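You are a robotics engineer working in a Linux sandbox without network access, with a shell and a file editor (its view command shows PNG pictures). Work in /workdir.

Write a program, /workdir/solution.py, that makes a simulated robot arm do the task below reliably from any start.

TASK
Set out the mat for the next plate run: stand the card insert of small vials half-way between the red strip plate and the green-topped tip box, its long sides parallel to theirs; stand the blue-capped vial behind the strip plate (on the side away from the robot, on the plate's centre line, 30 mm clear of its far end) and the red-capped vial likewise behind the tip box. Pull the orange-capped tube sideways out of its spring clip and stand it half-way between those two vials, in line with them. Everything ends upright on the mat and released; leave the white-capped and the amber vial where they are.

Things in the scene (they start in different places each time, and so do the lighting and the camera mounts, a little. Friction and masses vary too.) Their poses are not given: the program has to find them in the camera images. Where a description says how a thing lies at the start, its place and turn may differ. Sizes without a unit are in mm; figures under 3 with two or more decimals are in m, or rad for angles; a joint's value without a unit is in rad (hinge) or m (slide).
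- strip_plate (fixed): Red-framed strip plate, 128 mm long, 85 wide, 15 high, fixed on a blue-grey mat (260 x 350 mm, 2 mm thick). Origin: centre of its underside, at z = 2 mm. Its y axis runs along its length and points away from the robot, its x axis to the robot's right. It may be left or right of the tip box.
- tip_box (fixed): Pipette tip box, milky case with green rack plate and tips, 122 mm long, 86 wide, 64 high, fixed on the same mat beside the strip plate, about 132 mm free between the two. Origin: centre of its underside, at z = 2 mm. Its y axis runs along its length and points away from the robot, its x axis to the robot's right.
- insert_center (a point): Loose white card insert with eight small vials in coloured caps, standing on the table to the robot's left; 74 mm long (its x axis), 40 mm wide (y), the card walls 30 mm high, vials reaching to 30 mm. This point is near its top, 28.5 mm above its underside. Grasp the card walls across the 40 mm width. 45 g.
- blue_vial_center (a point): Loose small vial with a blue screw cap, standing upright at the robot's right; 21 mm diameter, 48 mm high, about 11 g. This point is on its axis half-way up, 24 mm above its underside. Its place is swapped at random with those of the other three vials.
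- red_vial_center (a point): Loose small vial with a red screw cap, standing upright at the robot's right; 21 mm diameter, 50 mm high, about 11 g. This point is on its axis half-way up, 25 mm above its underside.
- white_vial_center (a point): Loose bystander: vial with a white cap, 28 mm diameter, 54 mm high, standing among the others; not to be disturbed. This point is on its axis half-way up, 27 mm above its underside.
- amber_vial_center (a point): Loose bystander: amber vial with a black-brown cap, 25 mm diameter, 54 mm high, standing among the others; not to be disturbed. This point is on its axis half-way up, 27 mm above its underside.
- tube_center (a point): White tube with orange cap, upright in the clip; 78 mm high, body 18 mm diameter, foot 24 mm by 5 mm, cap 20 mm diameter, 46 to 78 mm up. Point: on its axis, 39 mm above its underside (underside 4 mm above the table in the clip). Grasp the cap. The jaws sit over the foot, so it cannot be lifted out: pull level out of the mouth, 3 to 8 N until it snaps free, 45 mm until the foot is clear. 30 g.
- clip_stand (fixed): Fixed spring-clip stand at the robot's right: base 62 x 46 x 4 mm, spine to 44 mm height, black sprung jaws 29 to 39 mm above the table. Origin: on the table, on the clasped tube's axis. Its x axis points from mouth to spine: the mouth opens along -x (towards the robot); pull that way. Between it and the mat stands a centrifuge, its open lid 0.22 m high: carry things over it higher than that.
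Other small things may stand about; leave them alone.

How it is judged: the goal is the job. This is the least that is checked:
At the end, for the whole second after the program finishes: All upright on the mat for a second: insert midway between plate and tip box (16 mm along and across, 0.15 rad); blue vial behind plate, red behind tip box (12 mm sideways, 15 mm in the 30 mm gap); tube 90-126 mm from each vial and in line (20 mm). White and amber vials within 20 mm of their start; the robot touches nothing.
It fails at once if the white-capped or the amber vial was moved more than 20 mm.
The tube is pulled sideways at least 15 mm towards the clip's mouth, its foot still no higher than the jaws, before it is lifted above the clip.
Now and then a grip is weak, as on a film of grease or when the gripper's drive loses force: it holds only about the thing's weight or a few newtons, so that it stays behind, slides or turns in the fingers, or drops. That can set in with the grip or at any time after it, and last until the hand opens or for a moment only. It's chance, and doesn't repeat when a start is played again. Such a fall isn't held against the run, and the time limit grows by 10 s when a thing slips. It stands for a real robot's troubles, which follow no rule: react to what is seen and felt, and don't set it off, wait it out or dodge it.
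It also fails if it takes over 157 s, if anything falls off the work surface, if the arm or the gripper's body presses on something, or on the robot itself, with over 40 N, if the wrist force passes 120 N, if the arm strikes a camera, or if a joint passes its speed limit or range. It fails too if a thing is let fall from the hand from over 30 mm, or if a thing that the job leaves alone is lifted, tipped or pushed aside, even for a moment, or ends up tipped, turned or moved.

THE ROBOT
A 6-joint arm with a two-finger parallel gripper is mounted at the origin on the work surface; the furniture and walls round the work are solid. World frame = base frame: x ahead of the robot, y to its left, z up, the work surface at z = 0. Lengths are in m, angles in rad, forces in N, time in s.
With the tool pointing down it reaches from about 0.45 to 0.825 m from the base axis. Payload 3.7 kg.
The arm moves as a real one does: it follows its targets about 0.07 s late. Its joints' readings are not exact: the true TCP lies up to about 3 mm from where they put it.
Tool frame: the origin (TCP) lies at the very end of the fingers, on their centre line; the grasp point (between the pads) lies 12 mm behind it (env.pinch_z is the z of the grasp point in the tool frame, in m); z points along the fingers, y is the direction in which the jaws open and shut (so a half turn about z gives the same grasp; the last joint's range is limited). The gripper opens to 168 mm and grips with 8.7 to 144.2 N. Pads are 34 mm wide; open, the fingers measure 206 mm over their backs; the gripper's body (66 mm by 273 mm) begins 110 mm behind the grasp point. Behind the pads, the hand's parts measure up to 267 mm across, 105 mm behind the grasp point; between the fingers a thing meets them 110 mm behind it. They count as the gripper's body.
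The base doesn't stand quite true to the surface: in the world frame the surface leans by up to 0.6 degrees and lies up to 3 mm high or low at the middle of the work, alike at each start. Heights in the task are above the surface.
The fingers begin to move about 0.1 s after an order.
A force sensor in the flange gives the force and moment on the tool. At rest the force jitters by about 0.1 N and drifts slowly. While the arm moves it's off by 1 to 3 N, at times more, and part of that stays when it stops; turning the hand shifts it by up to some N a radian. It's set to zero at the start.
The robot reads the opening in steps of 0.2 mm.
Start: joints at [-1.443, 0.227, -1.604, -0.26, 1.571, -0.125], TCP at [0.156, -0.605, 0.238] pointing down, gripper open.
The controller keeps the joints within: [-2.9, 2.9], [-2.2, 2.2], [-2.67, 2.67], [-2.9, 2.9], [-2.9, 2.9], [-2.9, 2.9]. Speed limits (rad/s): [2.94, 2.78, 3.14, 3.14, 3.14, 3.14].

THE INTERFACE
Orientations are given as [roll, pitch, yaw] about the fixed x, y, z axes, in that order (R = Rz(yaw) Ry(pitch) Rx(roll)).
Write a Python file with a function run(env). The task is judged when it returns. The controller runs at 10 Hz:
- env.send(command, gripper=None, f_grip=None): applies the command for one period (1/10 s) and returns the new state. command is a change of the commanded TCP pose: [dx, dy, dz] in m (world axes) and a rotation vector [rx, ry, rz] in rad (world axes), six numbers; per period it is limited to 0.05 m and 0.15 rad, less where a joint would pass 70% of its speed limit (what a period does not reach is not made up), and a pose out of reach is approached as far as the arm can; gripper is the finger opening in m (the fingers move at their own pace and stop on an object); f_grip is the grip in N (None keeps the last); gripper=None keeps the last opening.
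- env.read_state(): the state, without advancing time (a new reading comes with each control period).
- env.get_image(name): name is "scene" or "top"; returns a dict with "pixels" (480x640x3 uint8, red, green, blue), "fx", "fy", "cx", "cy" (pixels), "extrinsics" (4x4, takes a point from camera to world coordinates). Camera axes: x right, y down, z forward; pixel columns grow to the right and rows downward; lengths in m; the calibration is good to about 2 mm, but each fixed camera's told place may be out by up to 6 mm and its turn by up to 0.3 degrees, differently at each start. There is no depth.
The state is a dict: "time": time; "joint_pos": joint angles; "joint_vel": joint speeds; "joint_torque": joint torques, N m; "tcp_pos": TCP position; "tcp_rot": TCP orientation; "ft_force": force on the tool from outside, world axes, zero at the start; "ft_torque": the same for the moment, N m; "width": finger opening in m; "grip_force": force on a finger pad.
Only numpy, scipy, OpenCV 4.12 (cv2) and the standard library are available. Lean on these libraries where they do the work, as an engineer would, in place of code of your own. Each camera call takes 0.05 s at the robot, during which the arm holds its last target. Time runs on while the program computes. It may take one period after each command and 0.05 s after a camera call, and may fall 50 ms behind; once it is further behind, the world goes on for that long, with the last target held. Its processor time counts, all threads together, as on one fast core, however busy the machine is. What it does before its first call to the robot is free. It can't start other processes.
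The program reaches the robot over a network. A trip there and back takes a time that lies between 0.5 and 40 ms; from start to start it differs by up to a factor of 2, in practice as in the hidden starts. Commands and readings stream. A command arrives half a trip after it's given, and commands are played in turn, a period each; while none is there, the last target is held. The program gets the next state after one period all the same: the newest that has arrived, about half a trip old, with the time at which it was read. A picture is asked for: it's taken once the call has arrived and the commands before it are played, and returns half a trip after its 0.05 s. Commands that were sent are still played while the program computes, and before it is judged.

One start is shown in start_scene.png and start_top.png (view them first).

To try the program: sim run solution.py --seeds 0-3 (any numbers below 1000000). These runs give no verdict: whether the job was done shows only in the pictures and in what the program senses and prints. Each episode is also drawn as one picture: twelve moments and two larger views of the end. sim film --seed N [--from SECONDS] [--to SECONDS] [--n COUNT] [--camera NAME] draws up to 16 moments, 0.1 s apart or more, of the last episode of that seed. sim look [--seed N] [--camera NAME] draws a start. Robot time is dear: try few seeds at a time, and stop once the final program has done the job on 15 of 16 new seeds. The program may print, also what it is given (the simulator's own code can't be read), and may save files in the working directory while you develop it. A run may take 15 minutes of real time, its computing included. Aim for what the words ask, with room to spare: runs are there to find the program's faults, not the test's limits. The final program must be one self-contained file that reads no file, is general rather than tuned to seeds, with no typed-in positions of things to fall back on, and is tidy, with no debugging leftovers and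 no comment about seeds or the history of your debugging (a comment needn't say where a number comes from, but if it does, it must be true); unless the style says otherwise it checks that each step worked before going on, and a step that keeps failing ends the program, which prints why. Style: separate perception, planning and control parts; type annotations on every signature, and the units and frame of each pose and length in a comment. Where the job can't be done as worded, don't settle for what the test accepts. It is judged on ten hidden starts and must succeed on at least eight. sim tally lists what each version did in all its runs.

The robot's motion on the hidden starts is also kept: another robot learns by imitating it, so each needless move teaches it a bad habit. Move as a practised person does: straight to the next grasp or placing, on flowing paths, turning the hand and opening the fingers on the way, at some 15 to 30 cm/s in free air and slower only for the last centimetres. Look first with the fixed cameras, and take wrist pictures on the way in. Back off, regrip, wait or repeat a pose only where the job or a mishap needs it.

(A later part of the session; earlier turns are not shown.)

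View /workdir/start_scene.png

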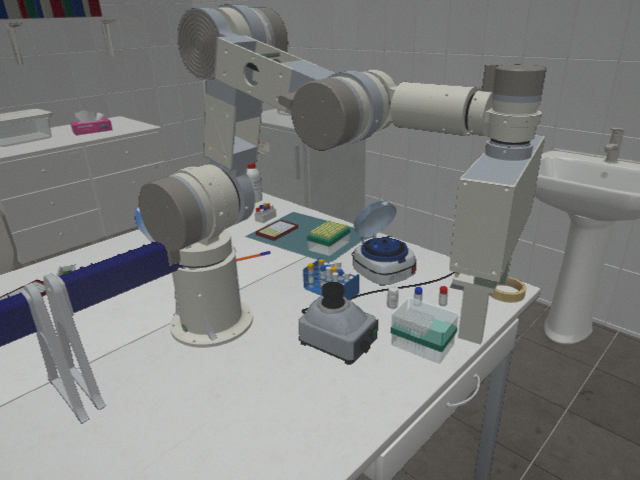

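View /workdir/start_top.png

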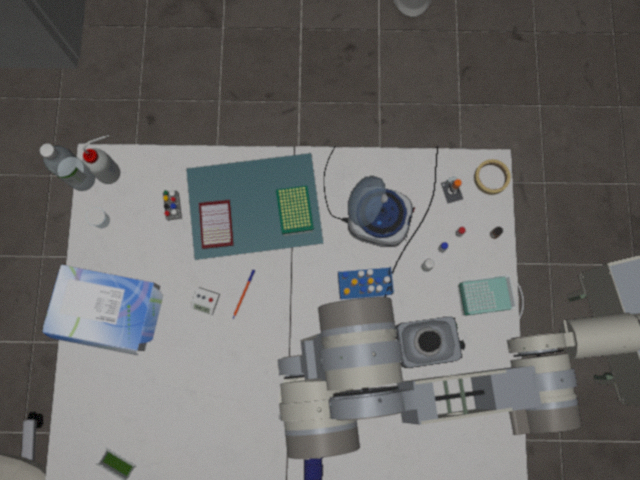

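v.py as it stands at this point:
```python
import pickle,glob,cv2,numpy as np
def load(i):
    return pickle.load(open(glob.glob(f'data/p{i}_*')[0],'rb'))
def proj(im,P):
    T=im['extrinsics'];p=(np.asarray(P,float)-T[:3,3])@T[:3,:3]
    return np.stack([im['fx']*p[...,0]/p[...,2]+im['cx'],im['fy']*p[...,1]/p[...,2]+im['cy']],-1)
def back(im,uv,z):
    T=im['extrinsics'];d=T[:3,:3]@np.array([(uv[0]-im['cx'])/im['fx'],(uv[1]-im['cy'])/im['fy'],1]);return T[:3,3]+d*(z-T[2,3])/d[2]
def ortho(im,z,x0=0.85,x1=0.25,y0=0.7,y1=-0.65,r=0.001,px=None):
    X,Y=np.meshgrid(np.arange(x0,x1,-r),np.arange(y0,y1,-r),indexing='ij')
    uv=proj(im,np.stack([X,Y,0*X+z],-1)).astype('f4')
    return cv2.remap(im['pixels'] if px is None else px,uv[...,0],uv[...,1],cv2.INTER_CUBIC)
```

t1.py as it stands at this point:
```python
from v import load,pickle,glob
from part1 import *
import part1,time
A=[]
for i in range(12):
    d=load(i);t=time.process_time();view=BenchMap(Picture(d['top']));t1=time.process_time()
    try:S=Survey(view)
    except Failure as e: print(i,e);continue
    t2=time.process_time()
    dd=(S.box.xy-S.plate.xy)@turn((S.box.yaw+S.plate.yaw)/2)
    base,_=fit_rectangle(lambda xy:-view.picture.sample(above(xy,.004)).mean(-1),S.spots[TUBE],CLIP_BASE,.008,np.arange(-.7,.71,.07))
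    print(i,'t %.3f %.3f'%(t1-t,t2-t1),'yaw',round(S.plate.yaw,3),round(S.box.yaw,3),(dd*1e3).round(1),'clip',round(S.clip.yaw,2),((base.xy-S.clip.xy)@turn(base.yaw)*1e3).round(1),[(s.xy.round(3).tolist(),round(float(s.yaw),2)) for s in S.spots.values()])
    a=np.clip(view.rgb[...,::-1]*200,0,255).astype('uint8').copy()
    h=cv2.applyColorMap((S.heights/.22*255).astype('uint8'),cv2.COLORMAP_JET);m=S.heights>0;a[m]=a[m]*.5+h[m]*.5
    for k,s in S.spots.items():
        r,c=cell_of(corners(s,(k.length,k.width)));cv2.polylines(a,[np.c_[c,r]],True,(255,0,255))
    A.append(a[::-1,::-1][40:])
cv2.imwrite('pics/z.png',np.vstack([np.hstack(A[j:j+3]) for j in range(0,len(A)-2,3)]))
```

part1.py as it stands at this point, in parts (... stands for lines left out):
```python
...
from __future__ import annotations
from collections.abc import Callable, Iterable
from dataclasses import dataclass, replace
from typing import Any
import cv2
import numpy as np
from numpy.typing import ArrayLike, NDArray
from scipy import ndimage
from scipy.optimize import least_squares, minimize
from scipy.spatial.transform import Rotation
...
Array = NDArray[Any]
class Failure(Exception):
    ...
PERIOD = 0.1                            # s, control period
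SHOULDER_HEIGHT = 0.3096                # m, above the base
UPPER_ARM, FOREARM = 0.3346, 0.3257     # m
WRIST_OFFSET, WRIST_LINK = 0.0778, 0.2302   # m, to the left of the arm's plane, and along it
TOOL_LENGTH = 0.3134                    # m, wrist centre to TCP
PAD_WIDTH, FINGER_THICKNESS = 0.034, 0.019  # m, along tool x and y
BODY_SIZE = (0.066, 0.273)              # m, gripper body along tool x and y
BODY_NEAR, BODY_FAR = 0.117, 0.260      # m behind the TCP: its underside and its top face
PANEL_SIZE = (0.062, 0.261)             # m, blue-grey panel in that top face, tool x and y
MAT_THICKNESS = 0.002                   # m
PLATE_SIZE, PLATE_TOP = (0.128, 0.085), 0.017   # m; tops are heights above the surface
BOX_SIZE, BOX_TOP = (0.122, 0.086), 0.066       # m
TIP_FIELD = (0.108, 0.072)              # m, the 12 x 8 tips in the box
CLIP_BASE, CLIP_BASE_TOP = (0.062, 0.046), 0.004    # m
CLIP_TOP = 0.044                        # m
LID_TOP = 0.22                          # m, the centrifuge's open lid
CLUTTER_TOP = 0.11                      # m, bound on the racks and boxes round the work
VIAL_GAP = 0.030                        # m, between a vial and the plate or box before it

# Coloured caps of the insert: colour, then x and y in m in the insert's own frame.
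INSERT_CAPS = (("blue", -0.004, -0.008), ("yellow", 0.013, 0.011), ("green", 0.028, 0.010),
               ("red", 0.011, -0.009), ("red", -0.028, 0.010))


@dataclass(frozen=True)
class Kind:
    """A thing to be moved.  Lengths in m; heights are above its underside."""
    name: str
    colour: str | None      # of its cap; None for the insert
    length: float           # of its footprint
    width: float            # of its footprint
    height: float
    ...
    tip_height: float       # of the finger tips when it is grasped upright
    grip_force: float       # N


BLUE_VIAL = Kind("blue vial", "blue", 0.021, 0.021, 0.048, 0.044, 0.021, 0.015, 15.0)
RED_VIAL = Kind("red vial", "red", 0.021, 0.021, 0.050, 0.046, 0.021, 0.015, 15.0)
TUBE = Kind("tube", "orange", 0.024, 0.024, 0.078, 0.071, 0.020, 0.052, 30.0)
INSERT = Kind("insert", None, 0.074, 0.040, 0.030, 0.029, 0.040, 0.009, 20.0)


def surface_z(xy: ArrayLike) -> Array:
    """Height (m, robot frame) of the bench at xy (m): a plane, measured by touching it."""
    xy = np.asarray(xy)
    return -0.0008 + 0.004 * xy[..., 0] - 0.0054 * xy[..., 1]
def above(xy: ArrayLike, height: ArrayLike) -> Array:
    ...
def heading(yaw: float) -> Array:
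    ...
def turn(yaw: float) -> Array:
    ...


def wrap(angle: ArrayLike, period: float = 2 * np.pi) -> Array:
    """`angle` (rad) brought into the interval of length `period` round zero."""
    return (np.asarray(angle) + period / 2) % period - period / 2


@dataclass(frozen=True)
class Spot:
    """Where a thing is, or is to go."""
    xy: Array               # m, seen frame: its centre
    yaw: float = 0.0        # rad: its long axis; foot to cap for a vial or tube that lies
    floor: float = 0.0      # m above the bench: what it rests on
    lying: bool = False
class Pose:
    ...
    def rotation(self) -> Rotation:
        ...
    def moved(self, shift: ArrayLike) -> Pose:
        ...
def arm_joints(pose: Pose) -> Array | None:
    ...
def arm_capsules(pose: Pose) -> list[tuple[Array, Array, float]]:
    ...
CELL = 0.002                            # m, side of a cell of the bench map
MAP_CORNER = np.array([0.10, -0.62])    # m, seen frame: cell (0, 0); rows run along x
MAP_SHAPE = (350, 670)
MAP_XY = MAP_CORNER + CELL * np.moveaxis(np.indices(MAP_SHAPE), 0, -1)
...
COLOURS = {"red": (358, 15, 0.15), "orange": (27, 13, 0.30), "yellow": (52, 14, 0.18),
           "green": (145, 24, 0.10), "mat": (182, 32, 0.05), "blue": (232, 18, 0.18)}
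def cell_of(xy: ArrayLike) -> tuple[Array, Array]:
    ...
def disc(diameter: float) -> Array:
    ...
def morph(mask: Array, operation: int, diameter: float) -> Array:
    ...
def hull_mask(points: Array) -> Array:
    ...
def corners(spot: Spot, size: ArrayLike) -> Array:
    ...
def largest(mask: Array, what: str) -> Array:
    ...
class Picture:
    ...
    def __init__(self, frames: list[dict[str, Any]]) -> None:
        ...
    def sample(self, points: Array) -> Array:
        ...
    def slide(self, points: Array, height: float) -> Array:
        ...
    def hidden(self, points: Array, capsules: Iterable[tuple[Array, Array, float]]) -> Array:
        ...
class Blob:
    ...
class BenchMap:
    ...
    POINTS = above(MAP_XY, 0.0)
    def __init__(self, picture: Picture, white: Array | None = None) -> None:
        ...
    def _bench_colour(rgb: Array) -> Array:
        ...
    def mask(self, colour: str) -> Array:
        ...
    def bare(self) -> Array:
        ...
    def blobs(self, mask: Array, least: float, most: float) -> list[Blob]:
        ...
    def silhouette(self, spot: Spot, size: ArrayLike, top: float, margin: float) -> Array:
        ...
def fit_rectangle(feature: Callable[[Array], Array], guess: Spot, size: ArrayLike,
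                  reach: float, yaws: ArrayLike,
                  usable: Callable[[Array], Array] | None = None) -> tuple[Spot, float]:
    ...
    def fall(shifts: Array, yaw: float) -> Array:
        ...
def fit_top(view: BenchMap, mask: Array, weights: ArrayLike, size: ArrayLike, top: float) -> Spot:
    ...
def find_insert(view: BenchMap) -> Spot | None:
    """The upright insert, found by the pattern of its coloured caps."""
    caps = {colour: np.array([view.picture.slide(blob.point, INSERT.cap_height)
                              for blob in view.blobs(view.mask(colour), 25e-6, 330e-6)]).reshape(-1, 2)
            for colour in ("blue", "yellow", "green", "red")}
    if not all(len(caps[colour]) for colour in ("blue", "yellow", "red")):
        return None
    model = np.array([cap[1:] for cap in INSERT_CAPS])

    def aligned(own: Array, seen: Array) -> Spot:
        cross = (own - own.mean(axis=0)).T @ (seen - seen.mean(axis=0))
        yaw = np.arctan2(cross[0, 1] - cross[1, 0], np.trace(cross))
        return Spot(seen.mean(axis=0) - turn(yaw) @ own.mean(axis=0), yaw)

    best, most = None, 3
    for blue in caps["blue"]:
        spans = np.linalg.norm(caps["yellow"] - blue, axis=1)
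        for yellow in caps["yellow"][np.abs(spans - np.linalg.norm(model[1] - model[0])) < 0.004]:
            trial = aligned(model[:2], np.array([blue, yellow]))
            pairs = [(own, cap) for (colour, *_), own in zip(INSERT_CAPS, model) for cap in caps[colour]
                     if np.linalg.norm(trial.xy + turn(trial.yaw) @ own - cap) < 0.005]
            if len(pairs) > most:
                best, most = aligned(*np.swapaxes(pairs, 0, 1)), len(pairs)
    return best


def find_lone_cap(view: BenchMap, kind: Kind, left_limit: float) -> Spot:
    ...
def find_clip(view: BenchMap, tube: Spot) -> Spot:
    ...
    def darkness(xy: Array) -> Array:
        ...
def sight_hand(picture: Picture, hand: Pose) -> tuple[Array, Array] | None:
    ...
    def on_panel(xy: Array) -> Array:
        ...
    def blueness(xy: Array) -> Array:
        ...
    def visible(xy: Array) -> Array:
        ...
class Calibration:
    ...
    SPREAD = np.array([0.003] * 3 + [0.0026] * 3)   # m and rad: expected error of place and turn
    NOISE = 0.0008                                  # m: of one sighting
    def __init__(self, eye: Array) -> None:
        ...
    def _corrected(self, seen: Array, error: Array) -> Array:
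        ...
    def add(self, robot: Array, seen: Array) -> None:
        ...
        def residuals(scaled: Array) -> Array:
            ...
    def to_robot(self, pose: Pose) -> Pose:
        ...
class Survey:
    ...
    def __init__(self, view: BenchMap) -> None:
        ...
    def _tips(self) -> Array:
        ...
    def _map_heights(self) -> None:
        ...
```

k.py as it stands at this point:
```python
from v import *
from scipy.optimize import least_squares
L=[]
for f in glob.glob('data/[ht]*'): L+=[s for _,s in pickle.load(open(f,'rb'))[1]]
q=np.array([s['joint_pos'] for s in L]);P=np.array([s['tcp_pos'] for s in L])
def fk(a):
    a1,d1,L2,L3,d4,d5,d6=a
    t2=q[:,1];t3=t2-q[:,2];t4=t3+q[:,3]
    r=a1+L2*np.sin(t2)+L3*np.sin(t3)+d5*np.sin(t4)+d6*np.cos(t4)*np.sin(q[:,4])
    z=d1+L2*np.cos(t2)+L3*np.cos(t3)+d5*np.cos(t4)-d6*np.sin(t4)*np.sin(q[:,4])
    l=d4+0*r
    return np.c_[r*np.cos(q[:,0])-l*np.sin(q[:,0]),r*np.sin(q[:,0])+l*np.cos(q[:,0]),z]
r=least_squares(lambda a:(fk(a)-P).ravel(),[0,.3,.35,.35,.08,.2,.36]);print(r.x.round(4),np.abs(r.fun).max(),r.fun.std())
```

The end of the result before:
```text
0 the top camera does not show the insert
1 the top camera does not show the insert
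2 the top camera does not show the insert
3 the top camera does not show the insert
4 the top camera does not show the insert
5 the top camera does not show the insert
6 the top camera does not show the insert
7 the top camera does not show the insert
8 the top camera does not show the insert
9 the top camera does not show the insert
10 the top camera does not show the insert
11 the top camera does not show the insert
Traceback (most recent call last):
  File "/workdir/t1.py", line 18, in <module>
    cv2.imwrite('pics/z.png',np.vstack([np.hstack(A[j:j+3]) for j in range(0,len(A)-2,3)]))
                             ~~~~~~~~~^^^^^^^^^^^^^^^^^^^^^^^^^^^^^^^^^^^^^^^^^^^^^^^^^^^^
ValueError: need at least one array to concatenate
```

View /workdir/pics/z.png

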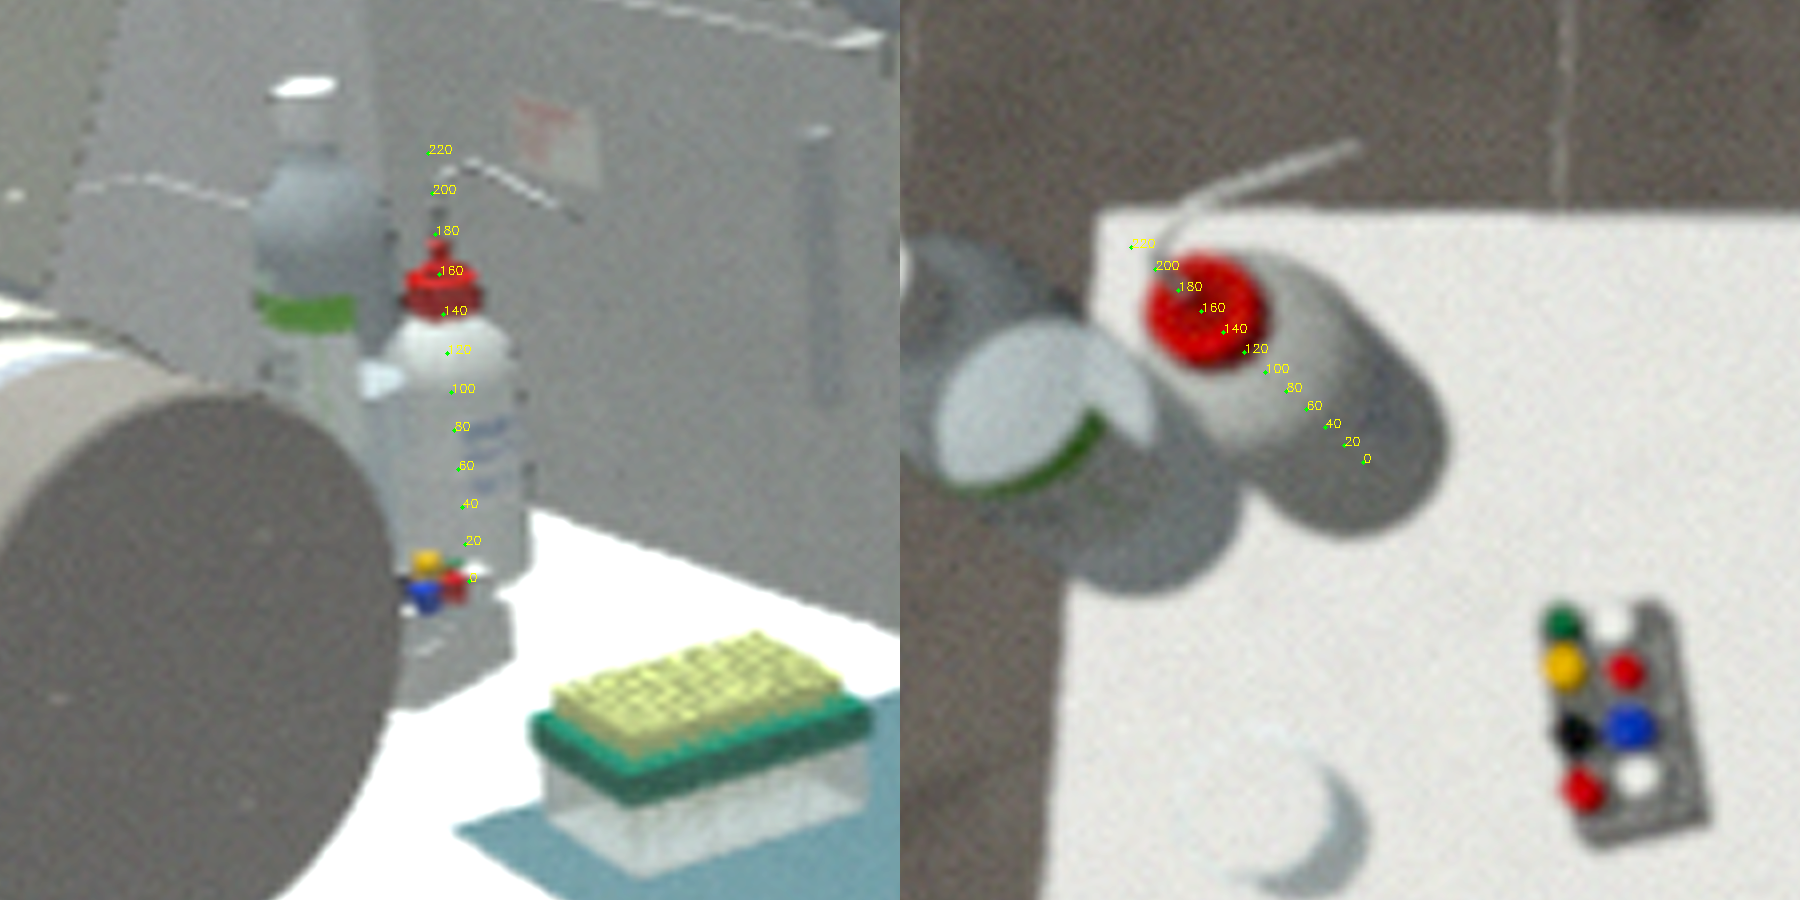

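```bash
cd /workdir; cat > t2.py <<'E'
from v import load,pickle,glob
from part1 import *
res=[];ims=[]
for i in range(12):
    view=BenchMap(Picture(load(i)['top']));P=view.picture
    b=[b for b in view.blobs(view.mask('blue'),25e-6,330e-6) if b.point[1]>.38 and .45<b.point[0]<.68][0]
    X=b.point[:2]+np.moveaxis(np.indices((240,240)),0,-1)*.0005-.06
    rgb=P.sample(above(X,0))/view.white[cell_of(b.point)];g=rgb.min(-1);lo=np.percentile(g[100:140,100:140],60)
    m=g<(1+max(lo,.45))/2;l,_=ndimage.label(m);pts=X[l==l[120,120]]
    D=np.array([heading(a) for a in np.linspace(0,6.28,72)]);sup=(pts@D.T).max(0)
    def r(p):
        f=corners(Spot(p[:2],p[2]),(.074,.04));return (np.vstack([f,P.slide(above(f,.03),0)])@D.T).max(0)+p[3]-sup
    p=least_squares(r,[*b.point[:2],0,0],loss='soft_l1',f_scale=.001).x
    row=[]
    for c in('blue','yellow','green','red'):
        for bb in view.blobs(view.mask(c),15e-6,400e-6):
            o=(P.slide(bb.point,.029)-p[:2])@turn(p[2])
            if np.linalg.norm(o)<.045: row.append((c,(o*1e3).round(1).tolist(),int(bb.area*1e6),int(view.hue[cell_of(bb.point)])))
    print(p.round(4),row)
    Y=p[:2]+(np.moveaxis(np.indices((200,140)),0,-1)*.0005-[.05,.035])@turn(p[2]).T
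    a=np.clip(P.sample(above(Y,.029))*1.3,0,255).astype('uint8');cv2.rectangle(a,(30,26),(110,174),(255,0,255));ims.append(a[::-1,::-1,::-1])
cv2.imwrite('pics/z.png',np.hstack(ims))
E
python3 t2.py
```

View /workdir/pics/z.png

```text
[ 0.5058  0.4856  0.2077 -0.0012] [('blue', [-5.9, -4.5], 276, 223), ('yellow', [18.7, 13.0], 268, 46), ('green', [34.0, 11.2], 119, 151), ('red', [-23.6, 13.6], 244, 358), ('red', [13.2, -6.1], 199, 358)]
[ 0.4982  0.3828  0.0423 -0.0013] [('blue', [-7.1, -4.3], 268, 224), ('yellow', [17.6, 12.7], 256, 46), ('green', [33.3, 11.1], 119, 150), ('red', [-24.3, 13.7], 252, 359), ('red', [12.1, -6.3], 212, 358)]
[ 0.5309  0.4483  0.4506 -0.0016] [('blue', [-4.4, -6.7], 256, 223), ('yellow', [20.7, 10.8], 260, 46), ('green', [35.9, 9.8], 116, 149), ('red', [-21.8, 11.9], 239, 359), ('red', [14.9, -8.4], 204, 359)]
[ 0.5116  0.4071  0.0505 -0.0014] [('blue', [-6.6, -4.8], 260, 223), ('yellow', [18.1, 12.7], 263, 46), ('green', [33.7, 11.0], 116, 150), ('red', [-24.0, 13.2], 239, 359), ('red', [12.8, -6.7], 192, 358)]
[ 0.5606  0.4194  0.3833 -0.0012] [('blue', [-4.6, -6.4], 252, 225), ('yellow', [21.1, 11.0], 260, 46), ('green', [36.1, 9.9], 104, 148), ('red', [-21.9, 12.2], 244, 359), ('red', [14.9, -8.2], 199, 359)]
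[ 0.5409  0.4396 -0.4892 -0.0012] [('blue', [-9.6, -1.7], 263, 225), ('yellow', [14.8, 15.5], 272, 45), ('green', [31.4, 12.3], 119, 148), ('red', [-26.3, 15.5], 244, 359), ('red', [9.9, -4.0], 196, 359)]
[ 0.5103  0.4543  0.6147 -0.0017] [('blue', [-4.1, -7.4], 244, 225), ('yellow', [21.0, 9.9], 272, 46), ('green', [36.1, 8.7], 116, 149), ('red', [-21.6, 11.6], 252, 359), ('red', [14.8, -9.2], 196, 359)]
[ 0.5739  0.4175 -0.2058 -0.0013] [('blue', [-7.4, -2.8], 260, 229), ('yellow', [17.0, 14.7], 260, 47), ('green', [32.7, 12.2], 108, 146), ('red', [-24.9, 14.6], 224, 359), ('red', [11.7, -4.9], 192, 355)]
[ 0.5097  0.4422 -0.2119 -0.001 ] [('blue', [-7.8, -2.7], 248, 222), ('yellow', [16.7, 14.8], 260, 45), ('green', [32.7, 12.3], 112, 148), ('red', [-25.0, 14.8], 236, 359), ('red', [11.2, -4.5], 212, 359)]
[ 0.6022  0.3944 -0.0565 -0.001 ] [('blue', [-5.6, -3.7], 280, 223), ('yellow', [19.2, 13.4], 268, 46), ('green', [34.4, 11.5], 112, 148), ('red', [-23.6, 13.8], 236, 359), ('red', [13.4, -5.7], 208, 359)]
[ 0.5395  0.4502 -0.3036 -0.0018] [('blue', [-9.0, -2.8], 256, 230), ('yellow', [15.2, 14.7], 248, 46), ('green', [31.8, 11.8], 116, 145), ('red', [-26.1, 14.6], 227, 359), ('red', [10.5, -5.1], 179, 359)]
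[ 0.5579  0.4172  0.1642 -0.0012] [('blue', [-4.8, -4.4], 252, 225), ('yellow', [20.3, 12.6], 260, 46), ('green', [34.9, 11.0], 108, 146), ('red', [-22.4, 13.5], 236, 0), ('red', [14.1, -6.6], 192, 359)]
```

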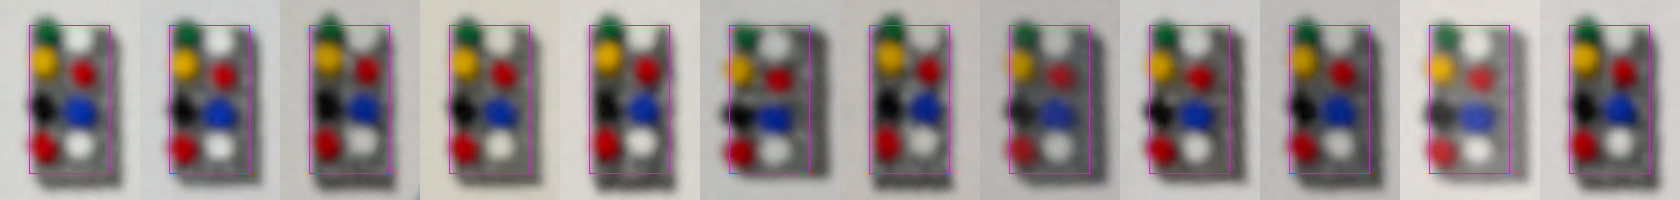

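```bash
cd /workdir; python3 - <<'E'
s=open('t2.py').read()
s=s.replace("sup=(pts@D.T).max(0)","u=b.point[:2]-P.eye[:2];D=D[D@u/np.linalg.norm(u)<-.15];sup=(pts@D.T).max(0)").replace("+p[3]-sup","-sup").replace("[*b.point[:2],0,0]","[*b.point[:2],0]")
s=s.replace("    print(p.round(4),row)","""    bl=[bb.point for c in('blue','yellow','green','red') for bb in view.blobs(view.mask(c),15e-6,400e-6) if np.linalg.norm(bb.point[:2]-p[:2])<.06];res.append((P,p,np.array(bl)))""")
s+="""
for h in (.029,.035,.04,.045,.05):
    o=np.array([(P.slide(bl,h)-p[:2])@turn(p[2]) for P,p,bl in res])*1e3;print(h,o.std(0).mean().round(2),o.mean(0).round(1).tolist())
"""
exec(s)
E
```

```text
0.029 1.17 [[-7.8, -5.1], [17.3, 11.8], [32.8, 9.5], [-24.9, 13.2], [11.4, -7.4]]
0.035 0.81 [[-9.5, -6.4], [15.6, 10.4], [31.0, 8.2], [-26.4, 11.8], [9.6, -8.7]]
0.04 0.61 [[-10.8, -7.5], [14.1, 9.3], [29.5, 7.1], [-27.8, 10.7], [8.2, -9.8]]
0.045 0.58 [[-12.2, -8.5], [12.7, 8.2], [28.0, 6.0], [-29.1, 9.6], [6.8, -10.8]]
0.05 0.73 [[-13.6, -9.6], [11.2, 7.0], [26.5, 4.8], [-30.4, 8.4], [5.4, -11.9]]
```

```bash
cd /workdir; python3 - <<'E'
s=open('part1.py').read()
a=s.index('INSERT_CAPS = ');b=s.index('@dataclass(frozen=True)\nclass Kind')
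s=s[:a]+'''INSERT_CAPS = (("blue", -0.0115, -0.0080), ("yellow", 0.0134, 0.0087), ("green", 0.0287, 0.0066),
               ("red", 0.0075, -0.0103), ("red", -0.0285, 0.0101))


'''+s[b:]
s=s.replace("0.074, 0.040, 0.030, 0.029,","0.074, 0.040, 0.046, 0.0425,").replace("25e-6, 330e-6","25e-6, 380e-6")
open('part1.py','w').write(s)
E
OMP_NUM_THREADS=1 python3 t1.py
cat > t3.py <<'E'
from v import load,pickle,glob
from part1 import *
import time,part1
A=[]
for f in sorted(glob.glob('data/[ht]*')):
    out,_=pickle.load(open(f,'rb'));cal=None;rows=[]
    for o in out[1:]:
        s=o['s'];P=Picture([o['top']]);h=Pose(s['tcp_pos'],s['tcp_rot'][2]);t=time.process_time();r=sight_hand(P,h);t=time.process_time()-t
        cal=cal or Calibration(P.eye)
        if r is None: print('none',h);continue
        pred=cal._corrected(r[1],cal.error)-r[0];cal.add(*r);rows.append((h,r,pred,t))
        if 'h' in f and len(A)<9:
            v=BenchMap(P);m=P.hidden(v.POINTS.reshape(-1,3),arm_capsules(h)).reshape(MAP_SHAPE);a=P.sample(v.POINTS)[...,::-1].astype('uint8');a[m,2]=200;A.append(a[::-1,::-1])
    for h,r,pred,t in rows: print(h.pos.round(2),round(h.yaw,1),((r[1]-r[0])[:2]*1e3).round(1),'pred',(pred[:2]*1e3).round(1),'res',((cal._corrected(r[1],cal.error)-r[0])[:2]*1e3).round(1),round(t,3))
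    print(cal.error.round(4), 'tape', cal._corrected(np.array([.61,-.47,0]),cal.error)-[.61,-.47,0])
cv2.imwrite('pics/f.png',np.vstack([np.hstack(A[j:j+3]) for j in range(0,len(A)-2,3)]))
E
python3 t3.py
```

View /workdir/pics/z.png

View /workdir/pics/f.png

```text
0 t 0.105 0.230 yaw -0.137 -0.181 [2.000e-01 2.176e+02] clip 0.2 [-1.3 -0.9] [([0.332, -0.307], 0.0), ([0.483, -0.316], 0.0), ([0.562, -0.369], 0.0), ([0.507, 0.487], 0.23)]
1 t 0.048 0.222 yaw 0.008 0.024 [ -5.8 219.9] clip 0.15 [-1.1 -0.2] [([0.401, -0.308], 0.0), ([0.372, -0.413], 0.0), ([0.544, -0.341], 0.0), ([0.499, 0.384], 0.06)]
2 t 0.056 0.224 yaw -0.15 -0.131 [ -3.6 216.2] clip -0.03 [-0.9 -0.1] [([0.434, -0.302], 0.0), ([0.347, -0.234], 0.0), ([0.542, -0.29], 0.0), ([0.533, 0.45], 0.47)]
3 t 0.037 0.228 yaw 0.128 0.136 [ -1.5 219.7] clip -0.0 [-0.5 -0.5] [([0.319, -0.292], 0.0), ([0.391, -0.393], 0.0), ([0.556, -0.336], 0.0), ([0.513, 0.408], 0.07)]
4 t 0.034 0.233 yaw -0.152 -0.143 [ -2.9 218.5] clip 0.04 [-0.3 -0.8] [([0.475, -0.284], 0.0), ([0.354, -0.383], 0.0), ([0.572, -0.362], 0.0), ([0.563, 0.421], 0.4)]
5 t 0.035 0.236 yaw -0.098 -0.085 [   5.3 -212.5] clip -0.2 [-0.   0.2] [([0.333, -0.346], 0.0), ([0.49, -0.358], 0.0), ([0.554, -0.312], 0.0), ([0.542, 0.441], -0.48)]
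6 t 0.036 0.233 yaw -0.06 -0.092 [ -2.  220.1] clip 0.21 [-0.7  0.4] [([0.365, -0.372], 0.0), ([0.463, -0.342], 0.0), ([0.547, -0.373], 0.0), ([0.512, 0.456], 0.63)]
7 t 0.036 0.232 yaw -0.045 -0.017 [  -1.8 -219.4] clip 0.23 [-1.8  0.6] [([0.478, -0.392], 0.0), ([0.482, -0.313], 0.0), ([0.59, -0.291], 0.0), ([0.575, 0.419], -0.18)]
8 t 0.071 0.229 yaw 0.08 0.069 [  -1.6 -216.4] clip 0.13 [-0.8 -0.2] [([0.384, -0.274], 0.0), ([0.458, -0.34], 0.0), ([0.538, -0.37], 0.0), ([0.511, 0.443], -0.19)]
9 t 0.035 0.230 yaw 0.099 0.053 [  -2.3 -220. ] clip 0.3 [-0.8  0.2] [([0.431, -0.419], 0.0), ([0.37, -0.416], 0.0), ([0.55, -0.381], 0.0), ([0.604, 0.395], -0.04)]
10 t 0.032 0.216 yaw -0.086 -0.118 [  2.6 212.7] clip -0.15 [0.3 0.3] [([0.459, -0.335], 0.0), ([0.387, -0.273], 0.0), ([0.545, -0.372], 0.0), ([0.54, 0.451], -0.29)]
11 t 0.032 0.228 yaw -0.165 -0.138 [   7.6 -218.1] clip -0.15 [-0.1 -0.6] [([0.494, -0.451], 0.0), ([0.331, -0.263], 0.0), ([0.554, -0.354], 0.0), ([0.56, 0.419], 0.18)]
[ 0.35 -0.55  0.24] -1.0 [ 3.2 -0.6] pred [ 3.2 -0.6] res [ 0.4 -0.3] 0.031
[ 0.5  -0.42  0.16] -0.7 [ 3.3 -0.4] pred [0.  0.1] res [-0.1  0. ] 0.094
[ 0.5  -0.42  0.12] -0.0 [ 2.8 -0.5] pred [-0.6 -0.1] res [-0.7 -0.1] 0.078
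[ 0.5  -0.42  0.12] -1.6 [ 3.6 -0.3] pred [0.5 0.2] res [0.2 0.1] 0.079
[ 0.5  -0.42  0.12] -0.7 [ 3.3 -0.4] pred [ 0.1 -0. ] res [-0.1 -0.1] 0.093
[ 0.6  -0.42  0.3 ] -0.7 [ 3.4 -0.5] pred [ 0.2 -0.1] res [-0.1  0.3] 0.096
[0.6  0.14 0.3 ] -0.0 [5.2 0.2] pred [ 2.3 -0. ] res [0.5 0. ] 0.095
[0.65 0.14 0.12] -0.0 [4.2 0.2] pred [-0.5 -0. ] res [-0.6  0. ] 0.093
[0.65 0.14 0.12] -1.6 [5.  0.2] pred [0.5 0. ] res [0.2 0. ] 0.047
[0.6  0.38 0.15] -0.0 [5.6 0.6] pred [ 0.6 -0.1] res [ 0.4 -0.1] 0.063
[-0.0025 -0.0001 -0.0016 -0.0007  0.001   0.0018] tape [-0.00372299  0.00022551  0.        ]
[ 0.4  -0.49  0.12] -0.9 [-3.9  9.7] pred [-3.9  9.7] res [-0.2  0.3] 0.065
[ 0.4  -0.49  0.  ] -0.9 [-4.   9.6] pred [-0.1 -0.2] res [-0.  -0.2] 0.025
[ 0.33 -0.25  0.13] -0.9 [-2.7  7.5] pred [ 0.9 -0.9] res [ 1.  -0.8] 0.019
[ 0.65 -0.22  0.12] -0.0 [-5.7  9.1] pred [-1.4  1.3] res [-0.9  0.3] 0.017
[ 0.65 -0.22  0.  ] -0.0 [-5.1  9.3] pred [0.2 0.4] res [-0.1  0.1] 0.021
[0.4  0.44 0.12] -0.0 [-3.5  7.6] pred [1. 1.] res [0.6 0.1] 0.017
[ 0.4   0.44 -0.  ] -0.0 [-4.5  8. ] pred [-0.4  0.2] res [-0.   0.1] 0.019
[0.65 0.42 0.12] -1.4 [-4.8  7.9] pred [-0.4  0.4] res [-0.2  0.3] 0.013
[ 0.65  0.42 -0.  ] -1.4 [-5.1  8.1] pred [-0.3  0. ] res [-0.2  0. ] 0.011
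[ 0.0001 -0.0026  0.0015 -0.0038 -0.0027 -0.0013] tape [ 0.00529114 -0.0109323   0.        ]
[ 0.4  -0.49  0.12] -0.9 [ 2.4 -5.3] pred [ 2.4 -5.3] res [ 0.  -0.1] 0.015
[ 0.4  -0.49  0.  ] -0.9 [ 2.4 -5.6] pred [-0.1 -0.3] res [ 0.2 -0.3] 0.013
[ 0.33 -0.25  0.13] -0.9 [ 2.4 -5.4] pred [ 0.2 -0.7] res [ 1.1 -0.7] 0.013
[ 0.65 -0.22  0.12] -0.0 [ 1.3 -3.1] pred [-1.3  2.1] res [-0.4  0.4] 0.012
[ 0.65 -0.22  0.  ] -0.0 [ 0.9 -3.6] pred [-0.8  0.7] res [-0.5  0.1] 0.012
[0.4  0.44 0.12] -0.0 [-1.2 -3.2] pred [-0.1  1.5] res [0.3 0.4] 0.013
[ 0.4   0.44 -0.  ] -0.0 [-2.4 -3.9] pred [-1.2  0.1] res [-0.8  0. ] 0.017
[0.65 0.42 0.12] -1.4 [-1.  -2.7] pred [0.4 0.1] res [0.3 0.1] 0.012
[ 0.65  0.42 -0.  ] -1.4 [-1.4 -3.4] pred [ 0.1 -0.3] res [ 0.1 -0.3] 0.01
[-0.0012  0.0021 -0.0023  0.0023 -0.0011 -0.0036] tape [-0.00207577  0.00492475  0.        ]
[ 0.4  -0.49  0.12] -0.9 [5.5 1.2] pred [5.5 1.2] res [-0.3  0.2] 0.016
[ 0.4  -0.49  0.  ] -0.9 [6.2 1.4] pred [0.6 0.1] res [0.2 0.1] 0.014
[ 0.33 -0.25  0.13] -0.9 [6.5 0.5] pred [ 1.1 -0.8] res [ 1.  -0.9] 0.016
[ 0.65 -0.22  0.12] -0.0 [5.8 1.5] pred [-0.5  0.7] res [-0.8 -0.1] 0.015
[ 0.65 -0.22  0.  ] -0.0 [6.6 1.7] pred [0.5 0.4] res [-0.  -0.2] 0.016
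[0.4  0.44 0.12] -0.0 [5.6 3.8] pred [0.3 2.3] res [0.2 0.3] 0.015
[ 0.4   0.44 -0.  ] -0.0 [5.1 3.9] pred [-0.6  0.6] res [-0.5  0.2] 0.014
[0.65 0.42 0.12] -1.4 [6.9 4.1] pred [0.5 0.4] res [0.3 0.3] 0.014
[ 0.65  0.42 -0.  ] -1.4 [6.7 3.9] pred [ 0.1 -0.1] res [ 0.1 -0.1] 0.013
[-0.0022  0.0004 -0.0031 -0.0018  0.002  -0.0008] tape [-0.00685655 -0.0019486   0.        ]
```

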